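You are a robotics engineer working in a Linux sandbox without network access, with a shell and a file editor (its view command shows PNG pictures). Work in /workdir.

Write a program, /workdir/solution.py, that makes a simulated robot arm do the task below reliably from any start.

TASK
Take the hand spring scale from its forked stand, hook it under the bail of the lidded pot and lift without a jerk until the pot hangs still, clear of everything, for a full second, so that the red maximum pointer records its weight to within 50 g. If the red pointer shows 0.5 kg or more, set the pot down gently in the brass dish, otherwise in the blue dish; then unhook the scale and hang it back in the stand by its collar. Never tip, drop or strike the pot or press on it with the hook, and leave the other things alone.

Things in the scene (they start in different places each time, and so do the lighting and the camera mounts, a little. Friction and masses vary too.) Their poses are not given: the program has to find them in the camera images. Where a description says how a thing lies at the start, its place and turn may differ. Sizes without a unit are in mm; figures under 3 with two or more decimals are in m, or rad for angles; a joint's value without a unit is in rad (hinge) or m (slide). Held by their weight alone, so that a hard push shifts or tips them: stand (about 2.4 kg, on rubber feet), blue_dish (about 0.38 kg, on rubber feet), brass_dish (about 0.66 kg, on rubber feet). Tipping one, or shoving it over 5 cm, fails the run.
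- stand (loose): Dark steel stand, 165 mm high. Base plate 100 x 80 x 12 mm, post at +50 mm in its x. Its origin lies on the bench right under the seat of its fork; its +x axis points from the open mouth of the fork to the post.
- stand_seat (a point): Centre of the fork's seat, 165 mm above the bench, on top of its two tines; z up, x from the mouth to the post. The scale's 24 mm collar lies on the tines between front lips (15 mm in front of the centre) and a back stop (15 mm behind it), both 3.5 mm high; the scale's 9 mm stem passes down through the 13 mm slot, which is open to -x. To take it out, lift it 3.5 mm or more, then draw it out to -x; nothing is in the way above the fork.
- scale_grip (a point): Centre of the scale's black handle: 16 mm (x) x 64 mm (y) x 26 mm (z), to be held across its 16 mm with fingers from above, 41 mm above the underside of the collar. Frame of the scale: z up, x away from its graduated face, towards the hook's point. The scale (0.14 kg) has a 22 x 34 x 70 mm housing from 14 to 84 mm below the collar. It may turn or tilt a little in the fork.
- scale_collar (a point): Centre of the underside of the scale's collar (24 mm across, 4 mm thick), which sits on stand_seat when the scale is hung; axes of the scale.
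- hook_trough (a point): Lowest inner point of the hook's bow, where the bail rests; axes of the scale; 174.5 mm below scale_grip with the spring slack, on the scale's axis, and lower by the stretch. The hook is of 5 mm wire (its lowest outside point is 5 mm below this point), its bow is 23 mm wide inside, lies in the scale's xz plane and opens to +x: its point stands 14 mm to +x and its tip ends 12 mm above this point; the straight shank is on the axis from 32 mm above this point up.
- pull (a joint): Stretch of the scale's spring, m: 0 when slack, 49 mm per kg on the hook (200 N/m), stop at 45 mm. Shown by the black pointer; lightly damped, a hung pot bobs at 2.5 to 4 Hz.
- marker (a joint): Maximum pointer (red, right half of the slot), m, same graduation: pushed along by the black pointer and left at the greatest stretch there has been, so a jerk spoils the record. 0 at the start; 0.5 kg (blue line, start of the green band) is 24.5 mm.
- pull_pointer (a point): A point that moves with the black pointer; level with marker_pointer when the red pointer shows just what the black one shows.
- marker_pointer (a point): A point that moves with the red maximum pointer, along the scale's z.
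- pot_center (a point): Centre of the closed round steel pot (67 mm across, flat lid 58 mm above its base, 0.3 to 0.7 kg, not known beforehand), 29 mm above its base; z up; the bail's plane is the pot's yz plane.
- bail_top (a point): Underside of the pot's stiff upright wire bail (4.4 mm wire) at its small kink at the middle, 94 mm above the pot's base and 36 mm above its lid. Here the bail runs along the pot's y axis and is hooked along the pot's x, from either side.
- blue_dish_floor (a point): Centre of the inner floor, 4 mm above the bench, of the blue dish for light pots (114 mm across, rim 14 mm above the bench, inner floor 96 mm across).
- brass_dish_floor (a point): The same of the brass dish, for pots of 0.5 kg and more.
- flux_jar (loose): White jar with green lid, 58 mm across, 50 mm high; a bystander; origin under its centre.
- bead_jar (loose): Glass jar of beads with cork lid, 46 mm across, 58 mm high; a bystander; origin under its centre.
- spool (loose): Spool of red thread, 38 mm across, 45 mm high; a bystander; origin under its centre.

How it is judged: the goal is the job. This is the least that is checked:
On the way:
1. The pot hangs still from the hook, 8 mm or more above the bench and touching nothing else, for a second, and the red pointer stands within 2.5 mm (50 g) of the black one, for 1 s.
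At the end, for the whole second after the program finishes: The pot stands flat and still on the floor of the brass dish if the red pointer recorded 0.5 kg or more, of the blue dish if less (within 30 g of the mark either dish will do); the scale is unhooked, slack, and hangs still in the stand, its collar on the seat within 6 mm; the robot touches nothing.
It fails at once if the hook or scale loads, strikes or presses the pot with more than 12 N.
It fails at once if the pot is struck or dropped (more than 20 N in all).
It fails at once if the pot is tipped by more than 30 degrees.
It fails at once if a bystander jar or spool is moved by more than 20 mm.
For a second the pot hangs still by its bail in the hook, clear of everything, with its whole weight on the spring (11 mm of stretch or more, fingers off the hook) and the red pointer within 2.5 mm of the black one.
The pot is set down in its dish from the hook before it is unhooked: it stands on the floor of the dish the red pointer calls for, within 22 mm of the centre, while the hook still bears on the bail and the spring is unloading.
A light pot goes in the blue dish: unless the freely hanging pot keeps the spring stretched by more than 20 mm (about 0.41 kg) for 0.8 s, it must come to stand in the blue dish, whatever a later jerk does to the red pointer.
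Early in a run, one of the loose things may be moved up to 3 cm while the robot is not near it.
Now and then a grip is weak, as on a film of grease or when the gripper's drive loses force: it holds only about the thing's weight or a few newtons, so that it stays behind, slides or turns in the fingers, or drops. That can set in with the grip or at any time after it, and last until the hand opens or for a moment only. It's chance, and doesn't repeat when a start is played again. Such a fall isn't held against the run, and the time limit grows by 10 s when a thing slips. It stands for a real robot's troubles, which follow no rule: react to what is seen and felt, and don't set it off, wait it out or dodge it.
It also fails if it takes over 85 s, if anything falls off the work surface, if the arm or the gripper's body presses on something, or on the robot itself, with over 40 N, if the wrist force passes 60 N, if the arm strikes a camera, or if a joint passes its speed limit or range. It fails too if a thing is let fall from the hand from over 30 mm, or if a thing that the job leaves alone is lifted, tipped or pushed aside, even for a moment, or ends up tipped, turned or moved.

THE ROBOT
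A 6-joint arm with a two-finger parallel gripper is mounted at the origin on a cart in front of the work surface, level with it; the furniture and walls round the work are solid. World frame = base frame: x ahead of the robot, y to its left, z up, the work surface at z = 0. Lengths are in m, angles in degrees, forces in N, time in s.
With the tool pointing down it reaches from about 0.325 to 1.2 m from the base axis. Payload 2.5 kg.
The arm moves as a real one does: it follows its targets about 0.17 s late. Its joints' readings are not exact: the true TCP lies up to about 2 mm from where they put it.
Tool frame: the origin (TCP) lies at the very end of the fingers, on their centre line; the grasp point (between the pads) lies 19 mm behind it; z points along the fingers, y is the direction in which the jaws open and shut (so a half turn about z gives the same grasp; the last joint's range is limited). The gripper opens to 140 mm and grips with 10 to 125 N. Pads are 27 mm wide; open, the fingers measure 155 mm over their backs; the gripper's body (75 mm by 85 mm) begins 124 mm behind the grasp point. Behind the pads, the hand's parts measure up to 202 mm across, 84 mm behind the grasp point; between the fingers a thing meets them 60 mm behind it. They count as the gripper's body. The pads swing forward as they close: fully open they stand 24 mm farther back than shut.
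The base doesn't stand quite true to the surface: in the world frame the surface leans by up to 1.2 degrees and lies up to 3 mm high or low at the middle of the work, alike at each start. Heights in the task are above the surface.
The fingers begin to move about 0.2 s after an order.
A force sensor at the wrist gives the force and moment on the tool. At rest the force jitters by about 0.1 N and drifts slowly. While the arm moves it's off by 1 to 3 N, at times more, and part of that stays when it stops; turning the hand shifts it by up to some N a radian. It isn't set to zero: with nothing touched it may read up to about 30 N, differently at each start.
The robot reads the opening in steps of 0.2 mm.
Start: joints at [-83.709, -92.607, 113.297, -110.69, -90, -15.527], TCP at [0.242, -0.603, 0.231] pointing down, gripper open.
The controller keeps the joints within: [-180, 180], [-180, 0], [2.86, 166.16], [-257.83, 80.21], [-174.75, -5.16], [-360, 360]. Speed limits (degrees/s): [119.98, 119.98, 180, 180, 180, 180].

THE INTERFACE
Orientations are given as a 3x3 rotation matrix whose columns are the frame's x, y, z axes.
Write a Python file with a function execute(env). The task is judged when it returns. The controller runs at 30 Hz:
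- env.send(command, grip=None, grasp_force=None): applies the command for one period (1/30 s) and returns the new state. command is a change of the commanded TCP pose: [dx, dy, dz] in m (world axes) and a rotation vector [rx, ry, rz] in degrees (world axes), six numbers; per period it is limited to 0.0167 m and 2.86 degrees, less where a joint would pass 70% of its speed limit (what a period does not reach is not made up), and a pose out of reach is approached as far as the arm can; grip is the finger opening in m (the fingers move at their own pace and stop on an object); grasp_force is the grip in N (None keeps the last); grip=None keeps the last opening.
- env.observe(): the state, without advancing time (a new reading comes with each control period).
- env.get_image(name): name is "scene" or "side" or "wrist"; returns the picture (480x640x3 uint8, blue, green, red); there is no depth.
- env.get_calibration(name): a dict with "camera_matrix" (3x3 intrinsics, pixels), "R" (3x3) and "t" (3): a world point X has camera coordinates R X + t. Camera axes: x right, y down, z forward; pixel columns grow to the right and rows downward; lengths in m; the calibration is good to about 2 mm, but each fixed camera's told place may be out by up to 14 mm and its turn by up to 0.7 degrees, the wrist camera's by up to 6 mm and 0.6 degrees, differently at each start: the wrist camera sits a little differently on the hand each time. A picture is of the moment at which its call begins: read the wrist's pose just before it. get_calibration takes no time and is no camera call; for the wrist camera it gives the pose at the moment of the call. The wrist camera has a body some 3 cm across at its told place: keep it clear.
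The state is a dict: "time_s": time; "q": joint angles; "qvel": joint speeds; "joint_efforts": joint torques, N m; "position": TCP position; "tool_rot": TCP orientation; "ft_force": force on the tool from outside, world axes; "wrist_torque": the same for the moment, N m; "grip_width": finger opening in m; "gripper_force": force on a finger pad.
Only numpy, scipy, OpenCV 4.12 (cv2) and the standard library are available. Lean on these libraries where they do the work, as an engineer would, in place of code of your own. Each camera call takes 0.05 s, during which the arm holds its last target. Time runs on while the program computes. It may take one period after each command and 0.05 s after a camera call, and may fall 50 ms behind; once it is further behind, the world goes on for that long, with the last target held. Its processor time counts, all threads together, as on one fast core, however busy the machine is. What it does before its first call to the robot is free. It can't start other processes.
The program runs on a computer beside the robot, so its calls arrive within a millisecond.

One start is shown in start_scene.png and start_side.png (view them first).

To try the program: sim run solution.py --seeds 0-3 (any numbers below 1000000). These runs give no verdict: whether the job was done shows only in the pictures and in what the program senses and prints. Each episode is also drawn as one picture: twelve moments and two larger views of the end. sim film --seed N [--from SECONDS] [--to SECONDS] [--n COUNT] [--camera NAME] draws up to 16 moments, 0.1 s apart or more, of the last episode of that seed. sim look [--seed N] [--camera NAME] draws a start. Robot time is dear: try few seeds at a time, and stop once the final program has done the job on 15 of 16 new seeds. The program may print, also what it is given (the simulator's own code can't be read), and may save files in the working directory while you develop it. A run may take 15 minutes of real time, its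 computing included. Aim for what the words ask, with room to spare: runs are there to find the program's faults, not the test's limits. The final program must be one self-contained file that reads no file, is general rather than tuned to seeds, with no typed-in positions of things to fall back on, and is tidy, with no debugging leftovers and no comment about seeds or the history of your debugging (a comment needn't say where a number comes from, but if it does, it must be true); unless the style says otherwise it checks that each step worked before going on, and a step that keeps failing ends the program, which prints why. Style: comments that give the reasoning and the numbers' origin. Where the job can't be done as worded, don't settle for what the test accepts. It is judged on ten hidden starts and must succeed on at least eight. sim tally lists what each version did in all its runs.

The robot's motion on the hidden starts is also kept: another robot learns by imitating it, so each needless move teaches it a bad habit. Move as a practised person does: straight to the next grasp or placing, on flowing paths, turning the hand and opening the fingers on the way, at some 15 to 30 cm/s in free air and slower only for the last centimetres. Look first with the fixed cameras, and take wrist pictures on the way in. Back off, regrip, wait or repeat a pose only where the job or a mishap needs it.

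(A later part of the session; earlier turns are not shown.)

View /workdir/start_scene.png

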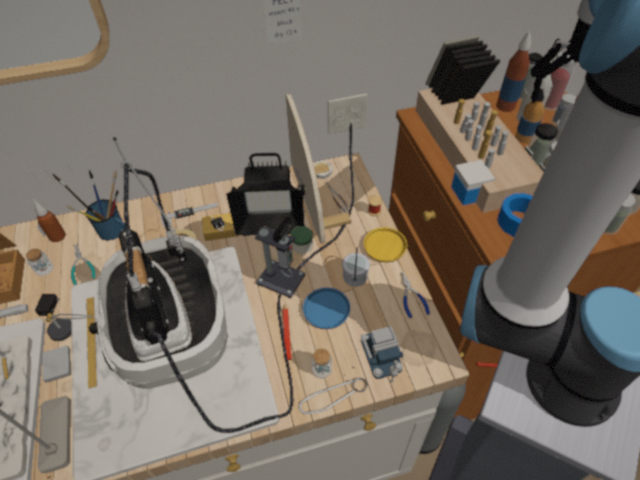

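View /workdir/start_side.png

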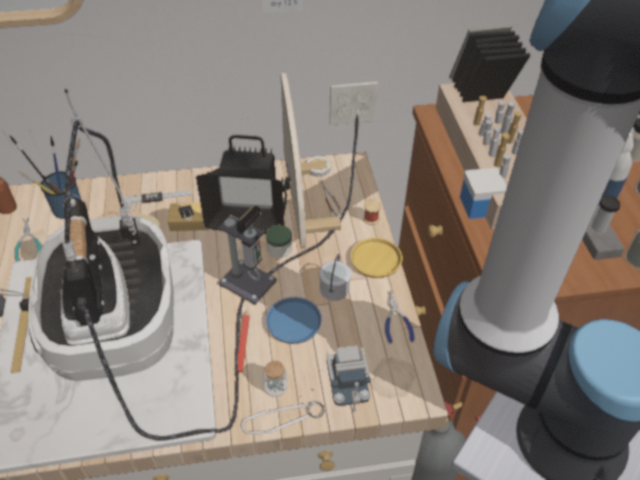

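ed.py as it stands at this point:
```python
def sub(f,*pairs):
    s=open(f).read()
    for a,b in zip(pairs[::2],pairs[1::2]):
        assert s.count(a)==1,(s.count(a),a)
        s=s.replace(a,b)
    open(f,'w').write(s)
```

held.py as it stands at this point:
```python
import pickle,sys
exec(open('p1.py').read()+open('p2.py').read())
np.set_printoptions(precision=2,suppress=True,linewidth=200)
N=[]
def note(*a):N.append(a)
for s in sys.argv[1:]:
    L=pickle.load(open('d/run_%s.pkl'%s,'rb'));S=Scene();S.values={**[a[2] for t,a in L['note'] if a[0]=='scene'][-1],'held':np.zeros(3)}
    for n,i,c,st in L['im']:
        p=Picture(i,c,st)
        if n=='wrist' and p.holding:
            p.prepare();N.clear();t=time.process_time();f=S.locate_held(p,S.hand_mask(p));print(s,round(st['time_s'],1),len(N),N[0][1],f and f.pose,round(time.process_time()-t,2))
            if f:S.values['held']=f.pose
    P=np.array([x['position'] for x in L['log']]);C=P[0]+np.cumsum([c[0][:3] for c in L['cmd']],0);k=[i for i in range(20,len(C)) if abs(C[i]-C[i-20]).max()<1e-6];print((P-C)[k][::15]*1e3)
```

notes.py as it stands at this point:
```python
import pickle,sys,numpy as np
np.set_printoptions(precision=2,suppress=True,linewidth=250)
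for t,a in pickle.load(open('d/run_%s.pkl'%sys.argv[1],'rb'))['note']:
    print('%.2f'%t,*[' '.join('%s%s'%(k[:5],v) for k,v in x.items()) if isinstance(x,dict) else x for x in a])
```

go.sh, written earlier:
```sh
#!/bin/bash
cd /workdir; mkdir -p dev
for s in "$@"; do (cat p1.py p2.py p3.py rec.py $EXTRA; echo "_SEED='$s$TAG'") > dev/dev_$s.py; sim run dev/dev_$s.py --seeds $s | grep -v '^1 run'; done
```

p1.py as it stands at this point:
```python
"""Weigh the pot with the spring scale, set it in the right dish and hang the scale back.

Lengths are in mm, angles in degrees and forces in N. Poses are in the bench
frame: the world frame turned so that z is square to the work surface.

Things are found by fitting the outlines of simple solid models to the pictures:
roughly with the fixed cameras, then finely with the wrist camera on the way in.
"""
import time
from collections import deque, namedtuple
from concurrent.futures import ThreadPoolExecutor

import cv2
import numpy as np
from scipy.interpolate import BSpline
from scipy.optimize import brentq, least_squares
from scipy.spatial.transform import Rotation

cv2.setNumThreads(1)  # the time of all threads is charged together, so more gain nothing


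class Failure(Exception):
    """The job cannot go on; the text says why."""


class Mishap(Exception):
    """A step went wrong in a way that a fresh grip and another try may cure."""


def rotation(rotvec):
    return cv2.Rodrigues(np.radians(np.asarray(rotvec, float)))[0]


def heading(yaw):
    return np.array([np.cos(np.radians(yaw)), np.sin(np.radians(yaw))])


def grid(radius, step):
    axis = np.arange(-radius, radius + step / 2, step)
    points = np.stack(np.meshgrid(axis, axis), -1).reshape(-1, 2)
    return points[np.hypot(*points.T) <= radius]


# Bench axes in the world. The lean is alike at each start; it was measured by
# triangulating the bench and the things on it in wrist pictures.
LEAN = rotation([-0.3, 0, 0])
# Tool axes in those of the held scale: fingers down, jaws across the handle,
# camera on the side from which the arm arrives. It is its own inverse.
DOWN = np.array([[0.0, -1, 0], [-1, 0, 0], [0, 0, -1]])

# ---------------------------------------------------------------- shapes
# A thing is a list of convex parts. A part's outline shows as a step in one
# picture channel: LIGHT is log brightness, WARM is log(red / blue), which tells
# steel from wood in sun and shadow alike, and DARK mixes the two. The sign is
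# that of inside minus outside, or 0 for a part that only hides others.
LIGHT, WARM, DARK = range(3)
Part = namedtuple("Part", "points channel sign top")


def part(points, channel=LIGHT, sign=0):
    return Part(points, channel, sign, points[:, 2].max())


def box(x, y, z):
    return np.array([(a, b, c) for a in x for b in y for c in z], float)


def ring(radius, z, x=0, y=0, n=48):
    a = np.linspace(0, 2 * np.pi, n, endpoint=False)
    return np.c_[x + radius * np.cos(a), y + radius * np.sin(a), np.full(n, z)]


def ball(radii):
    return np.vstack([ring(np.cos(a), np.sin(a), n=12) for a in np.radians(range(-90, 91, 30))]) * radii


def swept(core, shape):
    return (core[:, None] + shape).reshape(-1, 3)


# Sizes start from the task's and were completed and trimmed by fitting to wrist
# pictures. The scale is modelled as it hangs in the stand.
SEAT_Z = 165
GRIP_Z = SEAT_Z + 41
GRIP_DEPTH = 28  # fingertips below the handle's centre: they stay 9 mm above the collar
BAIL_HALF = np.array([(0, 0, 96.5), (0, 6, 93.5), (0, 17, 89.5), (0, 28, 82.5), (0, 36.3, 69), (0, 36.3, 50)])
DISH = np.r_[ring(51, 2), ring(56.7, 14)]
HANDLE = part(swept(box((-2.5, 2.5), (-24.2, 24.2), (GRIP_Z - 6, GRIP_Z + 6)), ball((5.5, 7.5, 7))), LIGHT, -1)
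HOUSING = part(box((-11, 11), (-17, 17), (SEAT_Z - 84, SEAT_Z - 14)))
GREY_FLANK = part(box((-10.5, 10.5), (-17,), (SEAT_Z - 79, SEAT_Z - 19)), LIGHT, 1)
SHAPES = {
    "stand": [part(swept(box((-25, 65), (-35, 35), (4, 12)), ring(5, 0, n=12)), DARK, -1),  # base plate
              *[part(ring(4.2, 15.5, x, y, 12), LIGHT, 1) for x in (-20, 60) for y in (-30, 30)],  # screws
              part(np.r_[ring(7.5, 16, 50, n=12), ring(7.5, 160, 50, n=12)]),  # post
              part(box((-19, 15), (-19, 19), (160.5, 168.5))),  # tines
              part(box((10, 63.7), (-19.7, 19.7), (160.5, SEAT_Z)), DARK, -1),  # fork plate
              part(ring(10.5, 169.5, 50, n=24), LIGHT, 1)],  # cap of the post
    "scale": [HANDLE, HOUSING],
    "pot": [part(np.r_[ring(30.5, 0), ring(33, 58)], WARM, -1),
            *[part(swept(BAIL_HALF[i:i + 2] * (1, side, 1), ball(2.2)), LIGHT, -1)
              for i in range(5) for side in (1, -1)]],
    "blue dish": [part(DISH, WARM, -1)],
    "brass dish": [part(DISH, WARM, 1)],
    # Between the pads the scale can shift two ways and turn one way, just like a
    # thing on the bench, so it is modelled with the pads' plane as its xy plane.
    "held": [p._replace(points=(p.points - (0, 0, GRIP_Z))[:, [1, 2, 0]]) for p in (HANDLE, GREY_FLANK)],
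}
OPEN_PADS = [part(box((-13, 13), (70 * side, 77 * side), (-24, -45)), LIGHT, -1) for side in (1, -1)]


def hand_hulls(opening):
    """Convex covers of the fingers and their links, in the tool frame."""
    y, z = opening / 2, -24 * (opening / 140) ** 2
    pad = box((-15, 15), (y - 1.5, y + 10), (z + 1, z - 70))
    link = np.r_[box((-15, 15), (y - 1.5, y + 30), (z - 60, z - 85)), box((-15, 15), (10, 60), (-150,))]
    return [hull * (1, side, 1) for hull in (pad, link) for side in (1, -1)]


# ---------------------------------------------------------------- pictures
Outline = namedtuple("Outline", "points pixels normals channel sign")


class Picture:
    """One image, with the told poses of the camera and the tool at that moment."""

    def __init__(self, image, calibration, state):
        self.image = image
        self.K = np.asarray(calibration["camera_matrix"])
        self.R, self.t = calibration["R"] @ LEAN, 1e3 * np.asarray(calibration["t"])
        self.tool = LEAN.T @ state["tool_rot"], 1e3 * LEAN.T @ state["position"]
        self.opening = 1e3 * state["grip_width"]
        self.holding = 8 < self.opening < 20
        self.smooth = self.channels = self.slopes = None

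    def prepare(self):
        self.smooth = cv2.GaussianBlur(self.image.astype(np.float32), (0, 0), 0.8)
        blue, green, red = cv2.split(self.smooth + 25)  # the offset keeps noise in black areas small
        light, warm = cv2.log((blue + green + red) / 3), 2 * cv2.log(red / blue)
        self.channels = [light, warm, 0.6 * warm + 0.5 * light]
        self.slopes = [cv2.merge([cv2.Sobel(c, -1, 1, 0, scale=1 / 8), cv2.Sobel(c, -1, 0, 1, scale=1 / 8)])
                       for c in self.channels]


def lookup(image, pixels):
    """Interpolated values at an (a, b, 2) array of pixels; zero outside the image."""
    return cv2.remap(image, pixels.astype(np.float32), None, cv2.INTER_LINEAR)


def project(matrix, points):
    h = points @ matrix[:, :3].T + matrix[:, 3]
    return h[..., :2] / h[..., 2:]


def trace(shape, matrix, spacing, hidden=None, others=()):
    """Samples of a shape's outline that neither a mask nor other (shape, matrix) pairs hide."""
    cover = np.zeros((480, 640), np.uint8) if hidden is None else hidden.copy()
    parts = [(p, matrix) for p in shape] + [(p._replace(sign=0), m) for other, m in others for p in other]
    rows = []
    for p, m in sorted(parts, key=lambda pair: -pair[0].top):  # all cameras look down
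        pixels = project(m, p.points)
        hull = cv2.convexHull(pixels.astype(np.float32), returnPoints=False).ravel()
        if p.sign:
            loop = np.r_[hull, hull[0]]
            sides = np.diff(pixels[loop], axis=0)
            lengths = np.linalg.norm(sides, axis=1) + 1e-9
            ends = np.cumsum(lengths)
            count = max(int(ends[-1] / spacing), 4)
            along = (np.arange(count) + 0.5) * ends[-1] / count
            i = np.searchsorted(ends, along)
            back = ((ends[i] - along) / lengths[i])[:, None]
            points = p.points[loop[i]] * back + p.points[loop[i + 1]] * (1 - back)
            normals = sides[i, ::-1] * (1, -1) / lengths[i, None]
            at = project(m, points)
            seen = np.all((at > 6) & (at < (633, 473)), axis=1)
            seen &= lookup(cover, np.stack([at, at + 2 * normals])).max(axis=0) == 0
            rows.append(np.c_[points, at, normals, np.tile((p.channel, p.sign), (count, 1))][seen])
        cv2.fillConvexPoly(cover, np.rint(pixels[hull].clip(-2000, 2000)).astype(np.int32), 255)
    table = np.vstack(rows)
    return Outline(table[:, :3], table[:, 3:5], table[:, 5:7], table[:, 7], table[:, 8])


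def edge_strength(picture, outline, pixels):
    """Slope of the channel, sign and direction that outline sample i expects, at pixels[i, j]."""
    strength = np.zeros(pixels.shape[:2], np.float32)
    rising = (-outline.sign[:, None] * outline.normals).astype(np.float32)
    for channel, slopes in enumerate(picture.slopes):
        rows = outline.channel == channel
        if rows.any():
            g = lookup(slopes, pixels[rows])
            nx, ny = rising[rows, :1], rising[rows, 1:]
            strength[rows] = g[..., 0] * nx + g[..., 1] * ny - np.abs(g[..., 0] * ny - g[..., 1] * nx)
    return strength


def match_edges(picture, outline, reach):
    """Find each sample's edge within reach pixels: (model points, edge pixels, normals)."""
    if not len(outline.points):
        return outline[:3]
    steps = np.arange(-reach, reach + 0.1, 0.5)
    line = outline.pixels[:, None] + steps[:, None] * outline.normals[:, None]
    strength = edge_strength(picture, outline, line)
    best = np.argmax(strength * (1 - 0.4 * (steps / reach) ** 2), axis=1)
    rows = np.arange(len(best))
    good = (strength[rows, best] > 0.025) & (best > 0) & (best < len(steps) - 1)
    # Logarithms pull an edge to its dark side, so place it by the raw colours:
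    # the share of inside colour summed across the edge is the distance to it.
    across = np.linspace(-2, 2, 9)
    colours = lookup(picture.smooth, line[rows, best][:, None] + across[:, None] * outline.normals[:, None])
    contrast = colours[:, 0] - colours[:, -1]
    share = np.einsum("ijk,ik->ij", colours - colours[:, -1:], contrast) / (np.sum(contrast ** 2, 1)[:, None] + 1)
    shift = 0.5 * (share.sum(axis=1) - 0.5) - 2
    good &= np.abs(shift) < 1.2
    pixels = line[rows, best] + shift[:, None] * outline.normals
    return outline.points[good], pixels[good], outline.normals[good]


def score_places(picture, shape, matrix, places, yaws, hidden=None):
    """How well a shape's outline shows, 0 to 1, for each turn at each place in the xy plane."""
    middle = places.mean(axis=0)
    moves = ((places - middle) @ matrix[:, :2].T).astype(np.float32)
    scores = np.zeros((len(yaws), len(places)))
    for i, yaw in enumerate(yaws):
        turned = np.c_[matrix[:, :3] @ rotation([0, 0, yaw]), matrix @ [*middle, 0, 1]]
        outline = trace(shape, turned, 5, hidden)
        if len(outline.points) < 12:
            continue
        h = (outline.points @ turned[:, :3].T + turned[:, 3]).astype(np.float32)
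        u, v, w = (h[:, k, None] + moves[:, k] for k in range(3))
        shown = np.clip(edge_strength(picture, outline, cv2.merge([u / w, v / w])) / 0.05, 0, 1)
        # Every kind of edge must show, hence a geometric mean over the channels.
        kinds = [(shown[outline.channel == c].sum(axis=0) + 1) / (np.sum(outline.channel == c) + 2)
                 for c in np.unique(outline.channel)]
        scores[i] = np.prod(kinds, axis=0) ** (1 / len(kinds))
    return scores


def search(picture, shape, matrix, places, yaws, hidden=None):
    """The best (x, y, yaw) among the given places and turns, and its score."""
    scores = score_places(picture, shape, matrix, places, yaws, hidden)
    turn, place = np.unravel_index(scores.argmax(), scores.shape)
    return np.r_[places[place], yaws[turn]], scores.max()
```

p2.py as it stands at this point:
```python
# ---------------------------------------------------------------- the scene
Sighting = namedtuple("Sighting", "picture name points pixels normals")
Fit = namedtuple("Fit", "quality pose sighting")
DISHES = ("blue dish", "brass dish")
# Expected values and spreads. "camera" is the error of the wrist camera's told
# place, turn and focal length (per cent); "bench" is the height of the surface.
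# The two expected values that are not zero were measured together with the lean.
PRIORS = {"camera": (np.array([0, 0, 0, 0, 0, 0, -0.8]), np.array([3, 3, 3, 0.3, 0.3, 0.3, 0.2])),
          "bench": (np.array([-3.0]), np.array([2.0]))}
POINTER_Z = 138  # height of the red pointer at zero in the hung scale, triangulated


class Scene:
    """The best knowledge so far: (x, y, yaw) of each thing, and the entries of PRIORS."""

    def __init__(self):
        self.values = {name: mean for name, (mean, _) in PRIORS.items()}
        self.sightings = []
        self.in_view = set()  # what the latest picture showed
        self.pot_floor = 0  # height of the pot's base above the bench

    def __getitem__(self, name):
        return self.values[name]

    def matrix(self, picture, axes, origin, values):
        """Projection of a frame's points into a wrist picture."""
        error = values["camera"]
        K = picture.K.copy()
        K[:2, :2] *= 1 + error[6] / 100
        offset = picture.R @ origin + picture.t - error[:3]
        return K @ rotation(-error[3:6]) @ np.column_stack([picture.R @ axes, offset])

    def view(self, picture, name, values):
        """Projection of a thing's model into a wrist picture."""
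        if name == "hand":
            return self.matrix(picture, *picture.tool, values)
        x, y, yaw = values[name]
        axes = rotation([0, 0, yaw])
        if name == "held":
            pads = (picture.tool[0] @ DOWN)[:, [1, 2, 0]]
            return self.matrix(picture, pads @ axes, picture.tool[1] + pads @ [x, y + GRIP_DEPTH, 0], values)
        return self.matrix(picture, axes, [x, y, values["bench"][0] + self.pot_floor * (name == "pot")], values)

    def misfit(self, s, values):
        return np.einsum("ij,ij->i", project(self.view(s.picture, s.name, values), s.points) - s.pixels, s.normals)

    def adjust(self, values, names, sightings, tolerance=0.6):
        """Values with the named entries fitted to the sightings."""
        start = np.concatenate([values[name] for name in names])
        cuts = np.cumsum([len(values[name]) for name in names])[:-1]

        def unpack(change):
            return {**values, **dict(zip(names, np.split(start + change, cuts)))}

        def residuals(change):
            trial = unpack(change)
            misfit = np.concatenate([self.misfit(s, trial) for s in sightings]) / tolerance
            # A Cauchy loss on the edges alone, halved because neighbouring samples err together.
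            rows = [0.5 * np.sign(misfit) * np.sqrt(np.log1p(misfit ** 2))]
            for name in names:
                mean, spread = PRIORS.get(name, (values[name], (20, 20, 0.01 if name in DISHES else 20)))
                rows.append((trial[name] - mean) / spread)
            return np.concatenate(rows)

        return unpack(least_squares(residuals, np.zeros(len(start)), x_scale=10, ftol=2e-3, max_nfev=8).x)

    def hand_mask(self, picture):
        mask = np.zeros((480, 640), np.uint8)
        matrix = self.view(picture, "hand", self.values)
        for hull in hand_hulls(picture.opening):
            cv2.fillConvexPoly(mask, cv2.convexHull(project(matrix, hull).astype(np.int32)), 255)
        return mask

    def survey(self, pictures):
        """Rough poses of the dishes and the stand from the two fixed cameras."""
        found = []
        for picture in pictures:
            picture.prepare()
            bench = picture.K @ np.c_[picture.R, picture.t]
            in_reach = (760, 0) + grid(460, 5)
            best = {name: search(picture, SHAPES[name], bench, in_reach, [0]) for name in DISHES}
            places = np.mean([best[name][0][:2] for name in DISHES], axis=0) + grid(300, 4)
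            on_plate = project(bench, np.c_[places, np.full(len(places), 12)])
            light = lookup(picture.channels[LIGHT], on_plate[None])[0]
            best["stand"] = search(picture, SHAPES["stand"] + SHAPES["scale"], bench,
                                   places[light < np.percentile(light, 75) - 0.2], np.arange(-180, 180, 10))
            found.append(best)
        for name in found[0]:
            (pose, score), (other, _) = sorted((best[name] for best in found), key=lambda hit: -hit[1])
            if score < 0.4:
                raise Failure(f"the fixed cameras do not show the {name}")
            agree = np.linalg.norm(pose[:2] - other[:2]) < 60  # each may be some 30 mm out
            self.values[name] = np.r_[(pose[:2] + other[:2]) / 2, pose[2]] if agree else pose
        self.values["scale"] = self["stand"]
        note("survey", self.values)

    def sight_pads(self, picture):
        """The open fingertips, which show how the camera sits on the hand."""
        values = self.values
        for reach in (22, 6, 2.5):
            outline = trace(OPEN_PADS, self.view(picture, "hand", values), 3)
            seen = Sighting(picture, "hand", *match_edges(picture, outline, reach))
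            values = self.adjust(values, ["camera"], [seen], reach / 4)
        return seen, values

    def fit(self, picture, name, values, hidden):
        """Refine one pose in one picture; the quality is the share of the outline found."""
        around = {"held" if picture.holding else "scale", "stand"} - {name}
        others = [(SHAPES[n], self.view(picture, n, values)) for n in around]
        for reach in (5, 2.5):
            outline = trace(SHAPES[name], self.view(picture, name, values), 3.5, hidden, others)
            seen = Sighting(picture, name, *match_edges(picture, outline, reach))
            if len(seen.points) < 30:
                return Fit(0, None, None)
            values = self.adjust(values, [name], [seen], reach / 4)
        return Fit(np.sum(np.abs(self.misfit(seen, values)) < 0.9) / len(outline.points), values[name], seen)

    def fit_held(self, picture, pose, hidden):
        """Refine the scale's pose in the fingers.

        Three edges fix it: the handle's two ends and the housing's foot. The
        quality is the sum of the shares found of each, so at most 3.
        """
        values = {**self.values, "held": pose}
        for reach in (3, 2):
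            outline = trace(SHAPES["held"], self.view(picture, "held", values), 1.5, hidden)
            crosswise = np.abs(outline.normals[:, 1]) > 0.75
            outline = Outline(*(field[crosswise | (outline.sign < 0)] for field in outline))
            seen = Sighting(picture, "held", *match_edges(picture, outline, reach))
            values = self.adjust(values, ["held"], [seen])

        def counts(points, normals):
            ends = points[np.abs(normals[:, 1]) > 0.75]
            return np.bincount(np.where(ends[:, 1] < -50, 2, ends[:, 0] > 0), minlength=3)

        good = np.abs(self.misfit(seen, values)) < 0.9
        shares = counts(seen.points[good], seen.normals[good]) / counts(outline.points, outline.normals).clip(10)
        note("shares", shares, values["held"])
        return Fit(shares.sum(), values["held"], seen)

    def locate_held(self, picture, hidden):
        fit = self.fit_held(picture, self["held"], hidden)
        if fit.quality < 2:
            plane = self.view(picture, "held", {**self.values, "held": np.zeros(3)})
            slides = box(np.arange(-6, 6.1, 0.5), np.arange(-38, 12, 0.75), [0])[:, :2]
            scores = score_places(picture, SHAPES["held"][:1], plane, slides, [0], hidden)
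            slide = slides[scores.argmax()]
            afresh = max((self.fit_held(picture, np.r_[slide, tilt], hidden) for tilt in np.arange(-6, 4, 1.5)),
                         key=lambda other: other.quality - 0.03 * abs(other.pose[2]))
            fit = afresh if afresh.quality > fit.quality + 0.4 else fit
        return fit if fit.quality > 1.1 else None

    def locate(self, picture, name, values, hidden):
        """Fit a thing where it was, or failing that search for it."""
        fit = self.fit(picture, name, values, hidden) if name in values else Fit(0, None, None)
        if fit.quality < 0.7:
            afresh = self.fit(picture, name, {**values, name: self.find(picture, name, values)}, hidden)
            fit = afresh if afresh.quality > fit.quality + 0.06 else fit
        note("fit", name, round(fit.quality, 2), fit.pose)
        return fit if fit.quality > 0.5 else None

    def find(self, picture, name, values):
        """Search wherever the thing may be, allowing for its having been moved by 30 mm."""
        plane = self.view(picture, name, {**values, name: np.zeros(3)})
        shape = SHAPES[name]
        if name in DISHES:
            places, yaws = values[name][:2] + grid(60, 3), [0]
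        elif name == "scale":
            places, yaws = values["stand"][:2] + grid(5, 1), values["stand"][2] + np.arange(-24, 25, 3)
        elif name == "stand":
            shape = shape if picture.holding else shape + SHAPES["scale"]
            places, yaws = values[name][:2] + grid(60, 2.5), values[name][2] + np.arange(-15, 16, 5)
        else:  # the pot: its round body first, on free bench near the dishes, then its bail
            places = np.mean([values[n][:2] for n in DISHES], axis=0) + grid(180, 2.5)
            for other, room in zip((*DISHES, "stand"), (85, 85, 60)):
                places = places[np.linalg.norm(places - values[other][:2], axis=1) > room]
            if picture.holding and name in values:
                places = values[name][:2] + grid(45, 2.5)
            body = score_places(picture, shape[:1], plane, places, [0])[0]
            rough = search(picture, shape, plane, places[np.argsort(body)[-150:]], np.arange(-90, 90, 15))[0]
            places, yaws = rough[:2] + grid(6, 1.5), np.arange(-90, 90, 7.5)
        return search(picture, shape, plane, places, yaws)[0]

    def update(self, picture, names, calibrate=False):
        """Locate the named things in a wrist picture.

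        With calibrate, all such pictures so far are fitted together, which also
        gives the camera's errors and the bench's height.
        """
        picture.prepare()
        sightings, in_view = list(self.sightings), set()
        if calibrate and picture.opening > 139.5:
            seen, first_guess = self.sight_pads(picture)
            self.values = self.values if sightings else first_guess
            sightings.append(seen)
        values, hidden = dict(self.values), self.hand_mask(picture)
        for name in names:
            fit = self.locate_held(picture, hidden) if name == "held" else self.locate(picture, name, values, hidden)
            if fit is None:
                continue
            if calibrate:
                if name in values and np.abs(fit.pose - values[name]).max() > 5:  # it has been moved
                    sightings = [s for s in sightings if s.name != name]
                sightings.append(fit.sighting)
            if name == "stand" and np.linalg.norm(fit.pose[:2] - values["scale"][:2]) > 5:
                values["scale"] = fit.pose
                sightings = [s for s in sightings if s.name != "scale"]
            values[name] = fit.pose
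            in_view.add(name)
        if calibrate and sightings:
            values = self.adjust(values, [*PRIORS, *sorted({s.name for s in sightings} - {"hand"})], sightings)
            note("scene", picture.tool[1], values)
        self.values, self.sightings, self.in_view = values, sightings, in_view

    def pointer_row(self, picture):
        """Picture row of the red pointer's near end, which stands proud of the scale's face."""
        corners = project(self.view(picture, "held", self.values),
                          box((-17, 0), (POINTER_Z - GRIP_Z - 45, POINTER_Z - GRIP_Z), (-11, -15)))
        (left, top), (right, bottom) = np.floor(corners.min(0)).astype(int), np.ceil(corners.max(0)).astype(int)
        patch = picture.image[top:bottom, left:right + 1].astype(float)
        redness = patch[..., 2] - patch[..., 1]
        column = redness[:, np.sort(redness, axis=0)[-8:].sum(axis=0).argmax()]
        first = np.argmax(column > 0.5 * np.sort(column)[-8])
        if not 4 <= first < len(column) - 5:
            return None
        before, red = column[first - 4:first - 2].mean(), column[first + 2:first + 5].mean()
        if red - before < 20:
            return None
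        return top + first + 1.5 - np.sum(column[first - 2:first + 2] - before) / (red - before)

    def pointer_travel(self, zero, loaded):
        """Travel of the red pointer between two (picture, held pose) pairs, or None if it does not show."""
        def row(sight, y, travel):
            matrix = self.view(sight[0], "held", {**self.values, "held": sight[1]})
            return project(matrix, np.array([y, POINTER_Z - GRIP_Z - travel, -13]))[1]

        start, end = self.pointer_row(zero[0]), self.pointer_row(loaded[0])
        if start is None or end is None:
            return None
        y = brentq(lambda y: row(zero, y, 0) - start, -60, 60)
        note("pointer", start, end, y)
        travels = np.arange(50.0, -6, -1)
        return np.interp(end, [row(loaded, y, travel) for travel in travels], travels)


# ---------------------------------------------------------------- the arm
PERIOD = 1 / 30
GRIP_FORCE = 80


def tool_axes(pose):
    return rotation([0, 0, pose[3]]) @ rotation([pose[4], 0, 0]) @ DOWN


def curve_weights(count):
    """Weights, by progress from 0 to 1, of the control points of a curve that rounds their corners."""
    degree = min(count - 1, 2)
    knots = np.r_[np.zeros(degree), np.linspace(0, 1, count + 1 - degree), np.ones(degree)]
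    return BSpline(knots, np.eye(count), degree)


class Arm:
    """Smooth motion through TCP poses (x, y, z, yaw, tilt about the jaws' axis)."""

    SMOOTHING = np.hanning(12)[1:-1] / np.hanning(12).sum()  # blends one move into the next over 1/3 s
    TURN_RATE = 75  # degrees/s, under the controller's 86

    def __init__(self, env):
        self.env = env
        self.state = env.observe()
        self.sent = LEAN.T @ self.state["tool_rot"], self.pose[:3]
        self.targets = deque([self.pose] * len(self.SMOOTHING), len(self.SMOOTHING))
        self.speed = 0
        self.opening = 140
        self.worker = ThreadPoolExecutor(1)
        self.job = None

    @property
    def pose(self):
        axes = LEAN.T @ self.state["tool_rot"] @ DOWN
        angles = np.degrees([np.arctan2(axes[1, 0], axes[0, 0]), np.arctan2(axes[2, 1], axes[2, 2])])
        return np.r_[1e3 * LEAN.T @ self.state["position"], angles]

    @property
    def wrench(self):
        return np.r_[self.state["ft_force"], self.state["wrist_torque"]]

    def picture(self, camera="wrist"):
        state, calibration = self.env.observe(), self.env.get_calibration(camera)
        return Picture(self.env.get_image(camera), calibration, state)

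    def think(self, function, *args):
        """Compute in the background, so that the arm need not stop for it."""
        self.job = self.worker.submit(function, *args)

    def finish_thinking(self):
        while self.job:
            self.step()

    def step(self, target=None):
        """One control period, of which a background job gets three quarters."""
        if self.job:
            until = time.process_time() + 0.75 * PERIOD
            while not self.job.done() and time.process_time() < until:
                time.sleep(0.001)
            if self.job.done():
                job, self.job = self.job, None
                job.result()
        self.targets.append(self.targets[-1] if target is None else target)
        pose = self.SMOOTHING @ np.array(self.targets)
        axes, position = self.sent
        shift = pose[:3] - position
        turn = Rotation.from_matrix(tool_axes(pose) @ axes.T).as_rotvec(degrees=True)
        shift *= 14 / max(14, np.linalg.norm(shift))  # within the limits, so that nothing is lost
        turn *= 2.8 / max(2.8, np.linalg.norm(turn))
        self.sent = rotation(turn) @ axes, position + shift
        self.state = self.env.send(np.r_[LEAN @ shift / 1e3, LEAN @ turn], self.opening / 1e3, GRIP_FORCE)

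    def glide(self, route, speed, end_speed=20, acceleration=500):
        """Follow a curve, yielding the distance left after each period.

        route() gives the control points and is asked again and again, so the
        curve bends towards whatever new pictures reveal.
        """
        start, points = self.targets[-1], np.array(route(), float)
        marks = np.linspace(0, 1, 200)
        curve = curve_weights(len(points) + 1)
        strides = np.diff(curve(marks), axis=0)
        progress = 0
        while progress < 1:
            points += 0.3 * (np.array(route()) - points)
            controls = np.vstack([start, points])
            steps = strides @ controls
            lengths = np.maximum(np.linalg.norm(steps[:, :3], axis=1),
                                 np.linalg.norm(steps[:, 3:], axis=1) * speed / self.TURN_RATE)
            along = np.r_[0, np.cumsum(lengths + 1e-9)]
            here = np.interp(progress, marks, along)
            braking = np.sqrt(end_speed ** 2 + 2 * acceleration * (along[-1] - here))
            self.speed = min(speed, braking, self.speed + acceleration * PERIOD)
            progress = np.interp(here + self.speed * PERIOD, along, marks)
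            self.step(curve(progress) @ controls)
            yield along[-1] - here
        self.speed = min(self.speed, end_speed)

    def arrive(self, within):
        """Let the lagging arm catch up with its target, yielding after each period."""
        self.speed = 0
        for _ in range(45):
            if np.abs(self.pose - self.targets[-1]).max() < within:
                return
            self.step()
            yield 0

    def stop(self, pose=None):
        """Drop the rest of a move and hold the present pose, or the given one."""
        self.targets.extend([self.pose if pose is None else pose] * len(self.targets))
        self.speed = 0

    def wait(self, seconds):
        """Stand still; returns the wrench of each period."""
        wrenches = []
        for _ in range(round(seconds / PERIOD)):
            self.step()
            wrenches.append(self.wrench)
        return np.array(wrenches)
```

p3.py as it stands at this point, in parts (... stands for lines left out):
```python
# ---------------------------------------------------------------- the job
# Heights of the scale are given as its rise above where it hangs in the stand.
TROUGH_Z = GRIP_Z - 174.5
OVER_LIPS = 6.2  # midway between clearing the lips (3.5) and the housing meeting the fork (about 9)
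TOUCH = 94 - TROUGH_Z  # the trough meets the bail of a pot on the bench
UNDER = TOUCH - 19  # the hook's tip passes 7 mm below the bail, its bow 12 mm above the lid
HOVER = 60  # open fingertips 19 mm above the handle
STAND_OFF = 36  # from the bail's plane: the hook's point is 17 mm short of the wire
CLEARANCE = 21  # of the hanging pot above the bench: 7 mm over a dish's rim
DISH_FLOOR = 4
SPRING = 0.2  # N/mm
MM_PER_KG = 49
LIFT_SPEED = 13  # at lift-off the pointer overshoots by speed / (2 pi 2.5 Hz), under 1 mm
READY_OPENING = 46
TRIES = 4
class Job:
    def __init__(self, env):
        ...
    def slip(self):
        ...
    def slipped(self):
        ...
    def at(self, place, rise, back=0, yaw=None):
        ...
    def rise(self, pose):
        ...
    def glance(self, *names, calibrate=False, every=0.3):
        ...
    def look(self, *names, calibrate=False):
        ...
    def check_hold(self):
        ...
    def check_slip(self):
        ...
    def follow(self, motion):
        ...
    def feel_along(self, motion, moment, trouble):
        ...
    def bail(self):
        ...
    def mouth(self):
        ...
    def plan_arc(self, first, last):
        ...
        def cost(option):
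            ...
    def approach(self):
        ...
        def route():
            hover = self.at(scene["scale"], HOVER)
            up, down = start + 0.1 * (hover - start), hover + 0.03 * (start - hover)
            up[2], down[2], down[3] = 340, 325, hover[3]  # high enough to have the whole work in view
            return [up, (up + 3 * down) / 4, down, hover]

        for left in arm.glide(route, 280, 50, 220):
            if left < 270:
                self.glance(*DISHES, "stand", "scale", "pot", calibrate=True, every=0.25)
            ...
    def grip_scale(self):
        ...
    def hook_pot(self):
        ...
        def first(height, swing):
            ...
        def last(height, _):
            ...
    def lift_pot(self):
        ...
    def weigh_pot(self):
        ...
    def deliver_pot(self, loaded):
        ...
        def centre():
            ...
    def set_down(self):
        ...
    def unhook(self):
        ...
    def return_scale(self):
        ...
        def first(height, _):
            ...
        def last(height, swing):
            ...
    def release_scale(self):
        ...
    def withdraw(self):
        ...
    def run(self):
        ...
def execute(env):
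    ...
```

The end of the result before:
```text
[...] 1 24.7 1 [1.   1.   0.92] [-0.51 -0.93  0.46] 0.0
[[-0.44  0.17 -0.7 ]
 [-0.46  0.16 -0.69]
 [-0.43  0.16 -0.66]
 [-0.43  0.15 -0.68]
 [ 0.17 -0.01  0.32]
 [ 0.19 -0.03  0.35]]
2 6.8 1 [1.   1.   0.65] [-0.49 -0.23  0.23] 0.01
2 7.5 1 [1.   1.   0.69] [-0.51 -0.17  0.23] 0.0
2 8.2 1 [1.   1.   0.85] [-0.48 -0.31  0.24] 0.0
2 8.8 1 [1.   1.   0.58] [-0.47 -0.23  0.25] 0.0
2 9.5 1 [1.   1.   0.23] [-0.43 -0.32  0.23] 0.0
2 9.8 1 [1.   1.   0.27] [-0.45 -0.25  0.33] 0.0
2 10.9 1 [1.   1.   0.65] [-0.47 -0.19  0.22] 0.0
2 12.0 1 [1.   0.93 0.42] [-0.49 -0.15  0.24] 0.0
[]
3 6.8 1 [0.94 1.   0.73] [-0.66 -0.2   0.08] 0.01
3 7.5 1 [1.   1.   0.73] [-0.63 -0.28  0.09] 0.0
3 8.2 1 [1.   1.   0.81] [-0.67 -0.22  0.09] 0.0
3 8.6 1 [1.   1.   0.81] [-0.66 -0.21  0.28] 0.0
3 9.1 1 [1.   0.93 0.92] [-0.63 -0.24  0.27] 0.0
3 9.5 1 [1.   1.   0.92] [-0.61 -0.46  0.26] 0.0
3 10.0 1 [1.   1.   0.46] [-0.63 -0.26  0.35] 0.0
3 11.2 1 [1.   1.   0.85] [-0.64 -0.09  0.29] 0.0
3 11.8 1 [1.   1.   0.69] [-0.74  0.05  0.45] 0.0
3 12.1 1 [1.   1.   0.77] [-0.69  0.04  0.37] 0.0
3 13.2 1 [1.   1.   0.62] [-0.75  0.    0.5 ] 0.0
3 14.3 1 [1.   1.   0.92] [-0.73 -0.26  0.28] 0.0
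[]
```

```bash
cd /workdir; python3 - <<'E'
from ed import sub
sub('p1.py','import time\n','import copy\nimport time\n','''                       for c in self.channels]
''','''                       for c in self.channels]

    def dimmed(self):
        """A copy with the bright bench cut down to grey, so that it cannot outshine a thin black line."""
        dim = copy.copy(self)
        dim.image = np.minimum(self.image, 90)
        dim.prepare()
        return dim
''')
sub('p2.py','''        fit = self.fit_held(picture, self["held"], hidden)''','''        picture = picture.dimmed()
        fit = self.fit_held(picture, self["held"], hidden)''',
'''        """Let the lagging arm catch up with its target, yielding after each period."""
        self.speed = 0
        for _ in range(45):''','''        """Let the lagging arm catch up with its target, yielding after each period.

        It stops up to 1 mm short, so there is no waiting beyond the 0.6 s that smoothing and lag take.
        """
        self.speed = 0
        for _ in range(18):''')
sub('p3.py','OVER_LIPS = 6.2','OVER_LIPS = 6.5','every=0.25','every=0.33')
E
OPENBLAS_NUM_THREADS=1 python3 held.py 1 2 3 | grep '^[0-9]'
```

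```text
1 7.0 1 [1.   1.   0.74] [-0.37 -1.44  0.15] 0.01
1 7.7 1 [1.  1.  0.7] [-0.28 -1.65  0.11] 0.01
1 8.4 1 [1.   1.   0.89] [-0.28 -1.53  0.1 ] 0.01
1 8.8 1 [1.   1.   0.89] [-0.3  -1.58  0.17] 0.01
1 9.3 1 [1.   1.   0.37] [-0.15 -1.79  0.12] 0.01
1 9.7 1 [1.   1.   0.59] [-0.05 -1.95  0.02] 0.01
1 10.2 1 [1.   1.   0.19] [-0.01 -2.08  0.05] 0.01
1 11.2 1 [1.   1.   0.48] [-0.02 -1.92  0.01] 0.01
1 14.4 1 [1.   1.   0.48] [-0.01 -2.1   0.03] 0.01
1 15.0 1 [1.  1.  0.7] [ 0.   -2.11  0.13] 0.01
1 18.3 1 [1.   1.   0.63] [-0.02 -2.05  0.08] 0.01
1 20.0 1 [1.   1.   0.67] [-0.03 -2.09  0.21] 0.01
1 21.9 1 [1.   1.   0.56] [-0.07 -1.98  0.2 ] 0.01
1 23.2 1 [1.   1.   0.78] [-0.09 -1.94  0.1 ] 0.01
1 23.8 1 [1.   1.   0.81] [-0.13 -1.75  0.2 ] 0.01
1 24.7 1 [1.   1.   0.89] [-0.34 -1.47  0.17] 0.01
2 6.8 1 [1.   1.   0.77] [-0.32 -1.    0.12] 0.01
2 7.5 1 [1.   1.   0.73] [-0.34 -0.97  0.18] 0.01
2 8.2 1 [1.   1.   0.92] [-0.32 -1.06  0.18] 0.01
2 8.8 1 [1.   1.   0.65] [-0.27 -1.09  0.16] 0.01
2 9.5 1 [1.  1.  0.5] [-0.14 -1.4   0.31] 0.01
2 9.8 1 [1.   1.   0.85] [-0.28 -0.99  0.29] 0.01
2 10.9 1 [1.   0.93 0.96] [-0.33 -0.8   0.3 ] 0.01
2 12.0 1 [1.   1.   0.92] [-0.33 -0.87  0.32] 0.01
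3 6.8 1 [0.94 1.   0.73] [-0.54 -0.77  0.05] 0.01
3 7.5 1 [1.   1.   0.73] [-0.52 -0.82  0.07] 0.01
3 8.2 1 [0.94 1.   0.81] [-0.56 -0.79  0.07] 0.01
3 8.6 1 [1.   1.   0.92] [-0.55 -0.74  0.24] 0.01
3 9.1 1 [1.   1.   0.92] [-0.54 -0.62  0.24] 0.01
3 9.5 1 [1.   1.   0.88] [-0.45 -1.09  0.22] 0.01
3 10.0 1 [1.   1.   0.62] [-0.53 -0.8   0.36] 0.01
3 11.2 1 [1.   1.   0.88] [-0.51 -0.58  0.26] 0.01
3 11.8 1 [1.   1.   0.35] [-0.53 -0.64  0.4 ] 0.01
3 12.1 1 [1.   1.   0.35] [-0.5  -0.45  0.27] 0.01
3 13.2 1 [1.   1.   0.46] [-0.56 -0.51  0.28] 0.01
3 14.3 1 [1.   0.93 0.92] [-0.62 -0.57  0.2 ] 0.01
```

```bash
cd /workdir; python3 - <<'E'
from ed import sub
s=open('p1.py').read();a=s.index('\n    def dimmed');b=s.index('\n\ndef lookup');open('p1.py','w').write(s[:a]+s[b:])
sub('p1.py','import copy\n','','def match_edges(picture, outline, reach):','def match_edges(picture, outline, reach, thin=False):',
'steps = np.arange(-reach, reach + 0.1, 0.5)','steps = np.arange(-reach, reach + 0.1, 0.25)',
'''    shift = 0.5 * (share.sum(axis=1) - 0.5) - 2
''','''    shift = np.where(thin, 0, 0.5 * (share.sum(axis=1) - 0.5) - 2)
''','''is the distance to it.
''','''is the distance to it.
    # That does not work for the samples marked as lying beside a thin line.
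''')
sub('p2.py','        picture = picture.dimmed()\n','','"held", *match_edges(picture, outline, reach))','"held", *match_edges(picture, outline, reach, thin=outline.sign > 0))')
E
OPENBLAS_NUM_THREADS=1 python3 held.py 1 2 3 | grep '^[0-9]'; ./go.sh 2 3 4 5 6 7; for s in 2 3 4 5 6 7; do python3 notes.py $s | grep -E 'reading|mishap|arc|borne|spread|pointer'; done
```

```text
1 7.0 1 [1.   1.   0.81] [-0.57 -0.69  0.18] 0.01
1 7.7 1 [1.   1.   0.81] [-0.46 -1.03  0.17] 0.0
1 8.4 1 [1.   1.   0.92] [-0.44 -1.12  0.17] 0.0
1 8.8 1 [1.   1.   0.92] [-0.48 -0.93  0.17] 0.0
1 9.3 1 [1.   1.   0.93] [-0.5  -0.77  0.19] 0.0
1 9.7 1 [1.   1.   0.93] [-0.43 -0.99  0.17] 0.0
1 10.2 1 [1.   1.   0.96] [-0.41 -1.    0.19] 0.0
1 11.2 1 [1.   1.   0.96] [-0.42 -0.91  0.17] 0.0
1 14.4 1 [1.   1.   0.96] [-0.39 -1.1   0.17] 0.0
1 15.0 1 [1.   1.   0.96] [-0.37 -1.09  0.17] 0.0
1 18.3 1 [1.   1.   0.96] [-0.38 -1.05  0.17] 0.0
1 20.0 1 [1.   1.   0.96] [-0.38 -1.06  0.19] 0.0
1 21.9 1 [1.   1.   0.93] [-0.41 -0.97  0.18] 0.0
1 23.2 1 [1.   1.   0.89] [-0.41 -1.    0.17] 0.0
1 23.8 1 [1.   1.   0.96] [-0.41 -0.95  0.18] 0.0
1 24.7 1 [1.   1.   0.96] [-0.51 -0.87  0.21] 0.0
2 6.8 1 [1.   1.   0.78] [-0.51 -0.13  0.08] 0.01
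2 7.5 1 [1.   1.   0.78] [-0.53 -0.05  0.1 ] 0.0
2 8.2 1 [1.   1.   0.96] [-0.47 -0.32  0.1 ] 0.0
2 8.8 1 [1.   1.   0.96] [-0.46 -0.17  0.12] 0.0
2 9.5 1 [1.   1.   0.93] [-0.4  -0.33  0.09] 0.0
2 9.8 1 [1. 1. 1.] [-0.43 -0.23  0.12] 0.0
2 10.9 1 [1.   1.   0.96] [-0.47 -0.11  0.12] 0.0
2 12.0 1 [1.   0.93 0.96] [-0.48 -0.11  0.12] 0.0
3 6.8 1 [0.94 1.   0.81] [-0.66 -0.18  0.06] 0.01
3 7.5 1 [1.   1.   0.81] [-0.64 -0.25  0.09] 0.0
3 8.2 1 [1.   1.   0.88] [-0.67 -0.22  0.09] 0.0
3 8.6 1 [1.   1.   0.96] [-0.65 -0.18  0.1 ] 0.0
3 9.1 1 [1. 1. 1.] [-0.63 -0.19  0.09] 0.0
3 9.5 1 [1. 1. 1.] [-0.6  -0.43  0.11] 0.0
3 10.0 1 [1. 1. 1.] [-0.61 -0.23  0.11] 0.0
3 11.2 1 [1.   1.   0.96] [-0.62 -0.05  0.09] 0.0
3 11.8 1 [1. 1. 1.] [-0.73  0.04  0.36] 0.0
3 12.1 1 [1.   1.   0.96] [-0.69  0.06  0.29] 0.0
3 13.2 1 [1.   1.   0.96] [-0.74  0.02  0.35] 0.0
3 14.3 1 [1.   0.93 0.85] [-0.72 -0.25  0.1 ] 0.0
seed 2: ran (27.81 s, 0.53 s of it while the program computed)
  peaks (forces smoothed over 0.04 s; joint_speed as a share of its limit): {'wrist_N': 6.44, 'joint_speed': 0.33}
  printed:
    The pot weighs 0.51 kg.
    Done: the pot is in its dish and the scale hangs in the stand.
seed 2 drawn, picture: /workdir/pics/film_23_2.png
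seed 3: ran (29.92 s, 0.78 s of it while the program computed)
  peaks (forces smoothed over 0.04 s; joint_speed as a share of its limit): {'wrist_N': 8.28, 'joint_speed': 0.49}
  printed:
    The pot weighs 0.68 kg.
    Done: the pot is in its dish and the scale hangs in the stand.
seed 3 drawn, picture: /workdir/pics/film_24_3.png
seed 4: ran (29.37 s, 0.95 s of it while the program computed)
  peaks (forces smoothed over 0.04 s; joint_speed as a share of its limit): {'wrist_N': 8.15, 'joint_speed': 0.34}
  printed:
    The pot weighs 0.67 kg.
    Done: the pot is in its dish and the scale hangs in the stand.
seed 4 drawn, picture: /workdir/pics/film_25_4.png
seed 5: ran (27.93 s, 0.7 s of it while the program computed)
  peaks (forces smoothed over 0.04 s; joint_speed as a share of its limit): {'wrist_N': 5.49, 'joint_speed': 0.4}
  printed:
    The pot weighs 0.40 kg.
    Done: the pot is in its dish and the scale hangs in the stand.
seed 5 drawn, picture: /workdir/pics/film_26_5.png
seed 6: ran (31.52 s, 0.61 s of it while the program computed)
  peaks (forces smoothed over 0.04 s; joint_speed as a share of its limit): {'wrist_N': 4.81, 'joint_speed': 0.45}
  printed:
    Taking a fresh grip: the scale slipped in the fingers.
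    The pot weighs 0.34 kg.
    Done: the pot is in its dish and the scale hangs in the stand.
seed 6 drawn, picture: /workdir/pics/film_27_6.png
seed 7: stopped at 8.49 s: the force at the wrist passed 60 N (8.49 s, 0.64 s of it while the program computed)
  peaks (forces smoothed over 0.04 s; joint_speed as a share of its limit): {'wrist_N': 60.27, 'joint_speed': 0.25}
  printed:
    Taking a fresh grip: the scale caught in the fork.
seed 7 drawn, picture: /workdir/pics/film_28_7.png
7.74 arc (75, 50) 42
16.57 spread [5.36 4.11 5.51 0.57 0.42 0.49]
16.69 pointer 243.6782945736434 233.92894736842106 -11.63679142002491
16.69 reading 25.52459518002756 24.81011185974414 24.59999999999993
21.24 arc (55, 50) 42
25.16 borne 5.786234793927626
7.97 arc (95, 25) 42
17.78 spread [4.99 3.96 4.41 0.41 0.55 0.45]
17.87 pointer 236.82946635730858 224.5890868596882 -11.699775190421619
17.87 reading 34.7689565709101 32.80405219015693 33.2999999999999
23.08 arc (55, 50) 42
27.30 borne 5.418445857451742
8.25 arc (75, 50) 42
17.72 spread [5.39 5.02 5.46 0.56 0.51 0.5 ]
17.83 pointer 231.683908045977 220.496138996139 -11.563816594445628
17.83 reading 34.07145997657011 32.988599010865634 32.7999999999999
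22.92 arc (55, 25) 42
26.72 borne 5.616787544154187
8.05 arc (55, 25) 42
16.52 spread [5.96 5.51 5.37 0.5  0.55 0.58]
16.60 pointer 227.36520376175548 220.3671096345515 -11.609693708458625
16.60 reading 20.8325197387783 19.634857227391695 19.799999999999947
21.08 arc (55, 25) 42
25.28 borne 5.666045145045032
7.16 mishap the scale slipped in the fingers [ 0.04 -5.21 -0.07]
7.86 borne 1.827615356080978
12.01 arc (75, 25) 42
20.21 spread [5.19 4.62 4.13 0.42 0.53 0.54]
20.29 pointer 239.48868458274399 233.00215208034433 -11.544624207265091
20.29 reading 16.88266997829105 16.25757356511894 16.499999999999957
24.71 arc (95, 25) 42
28.88 borne 5.376318839465622
7.79 mishap the scale caught in the fork [-0.02  0.04 -0.04]
```

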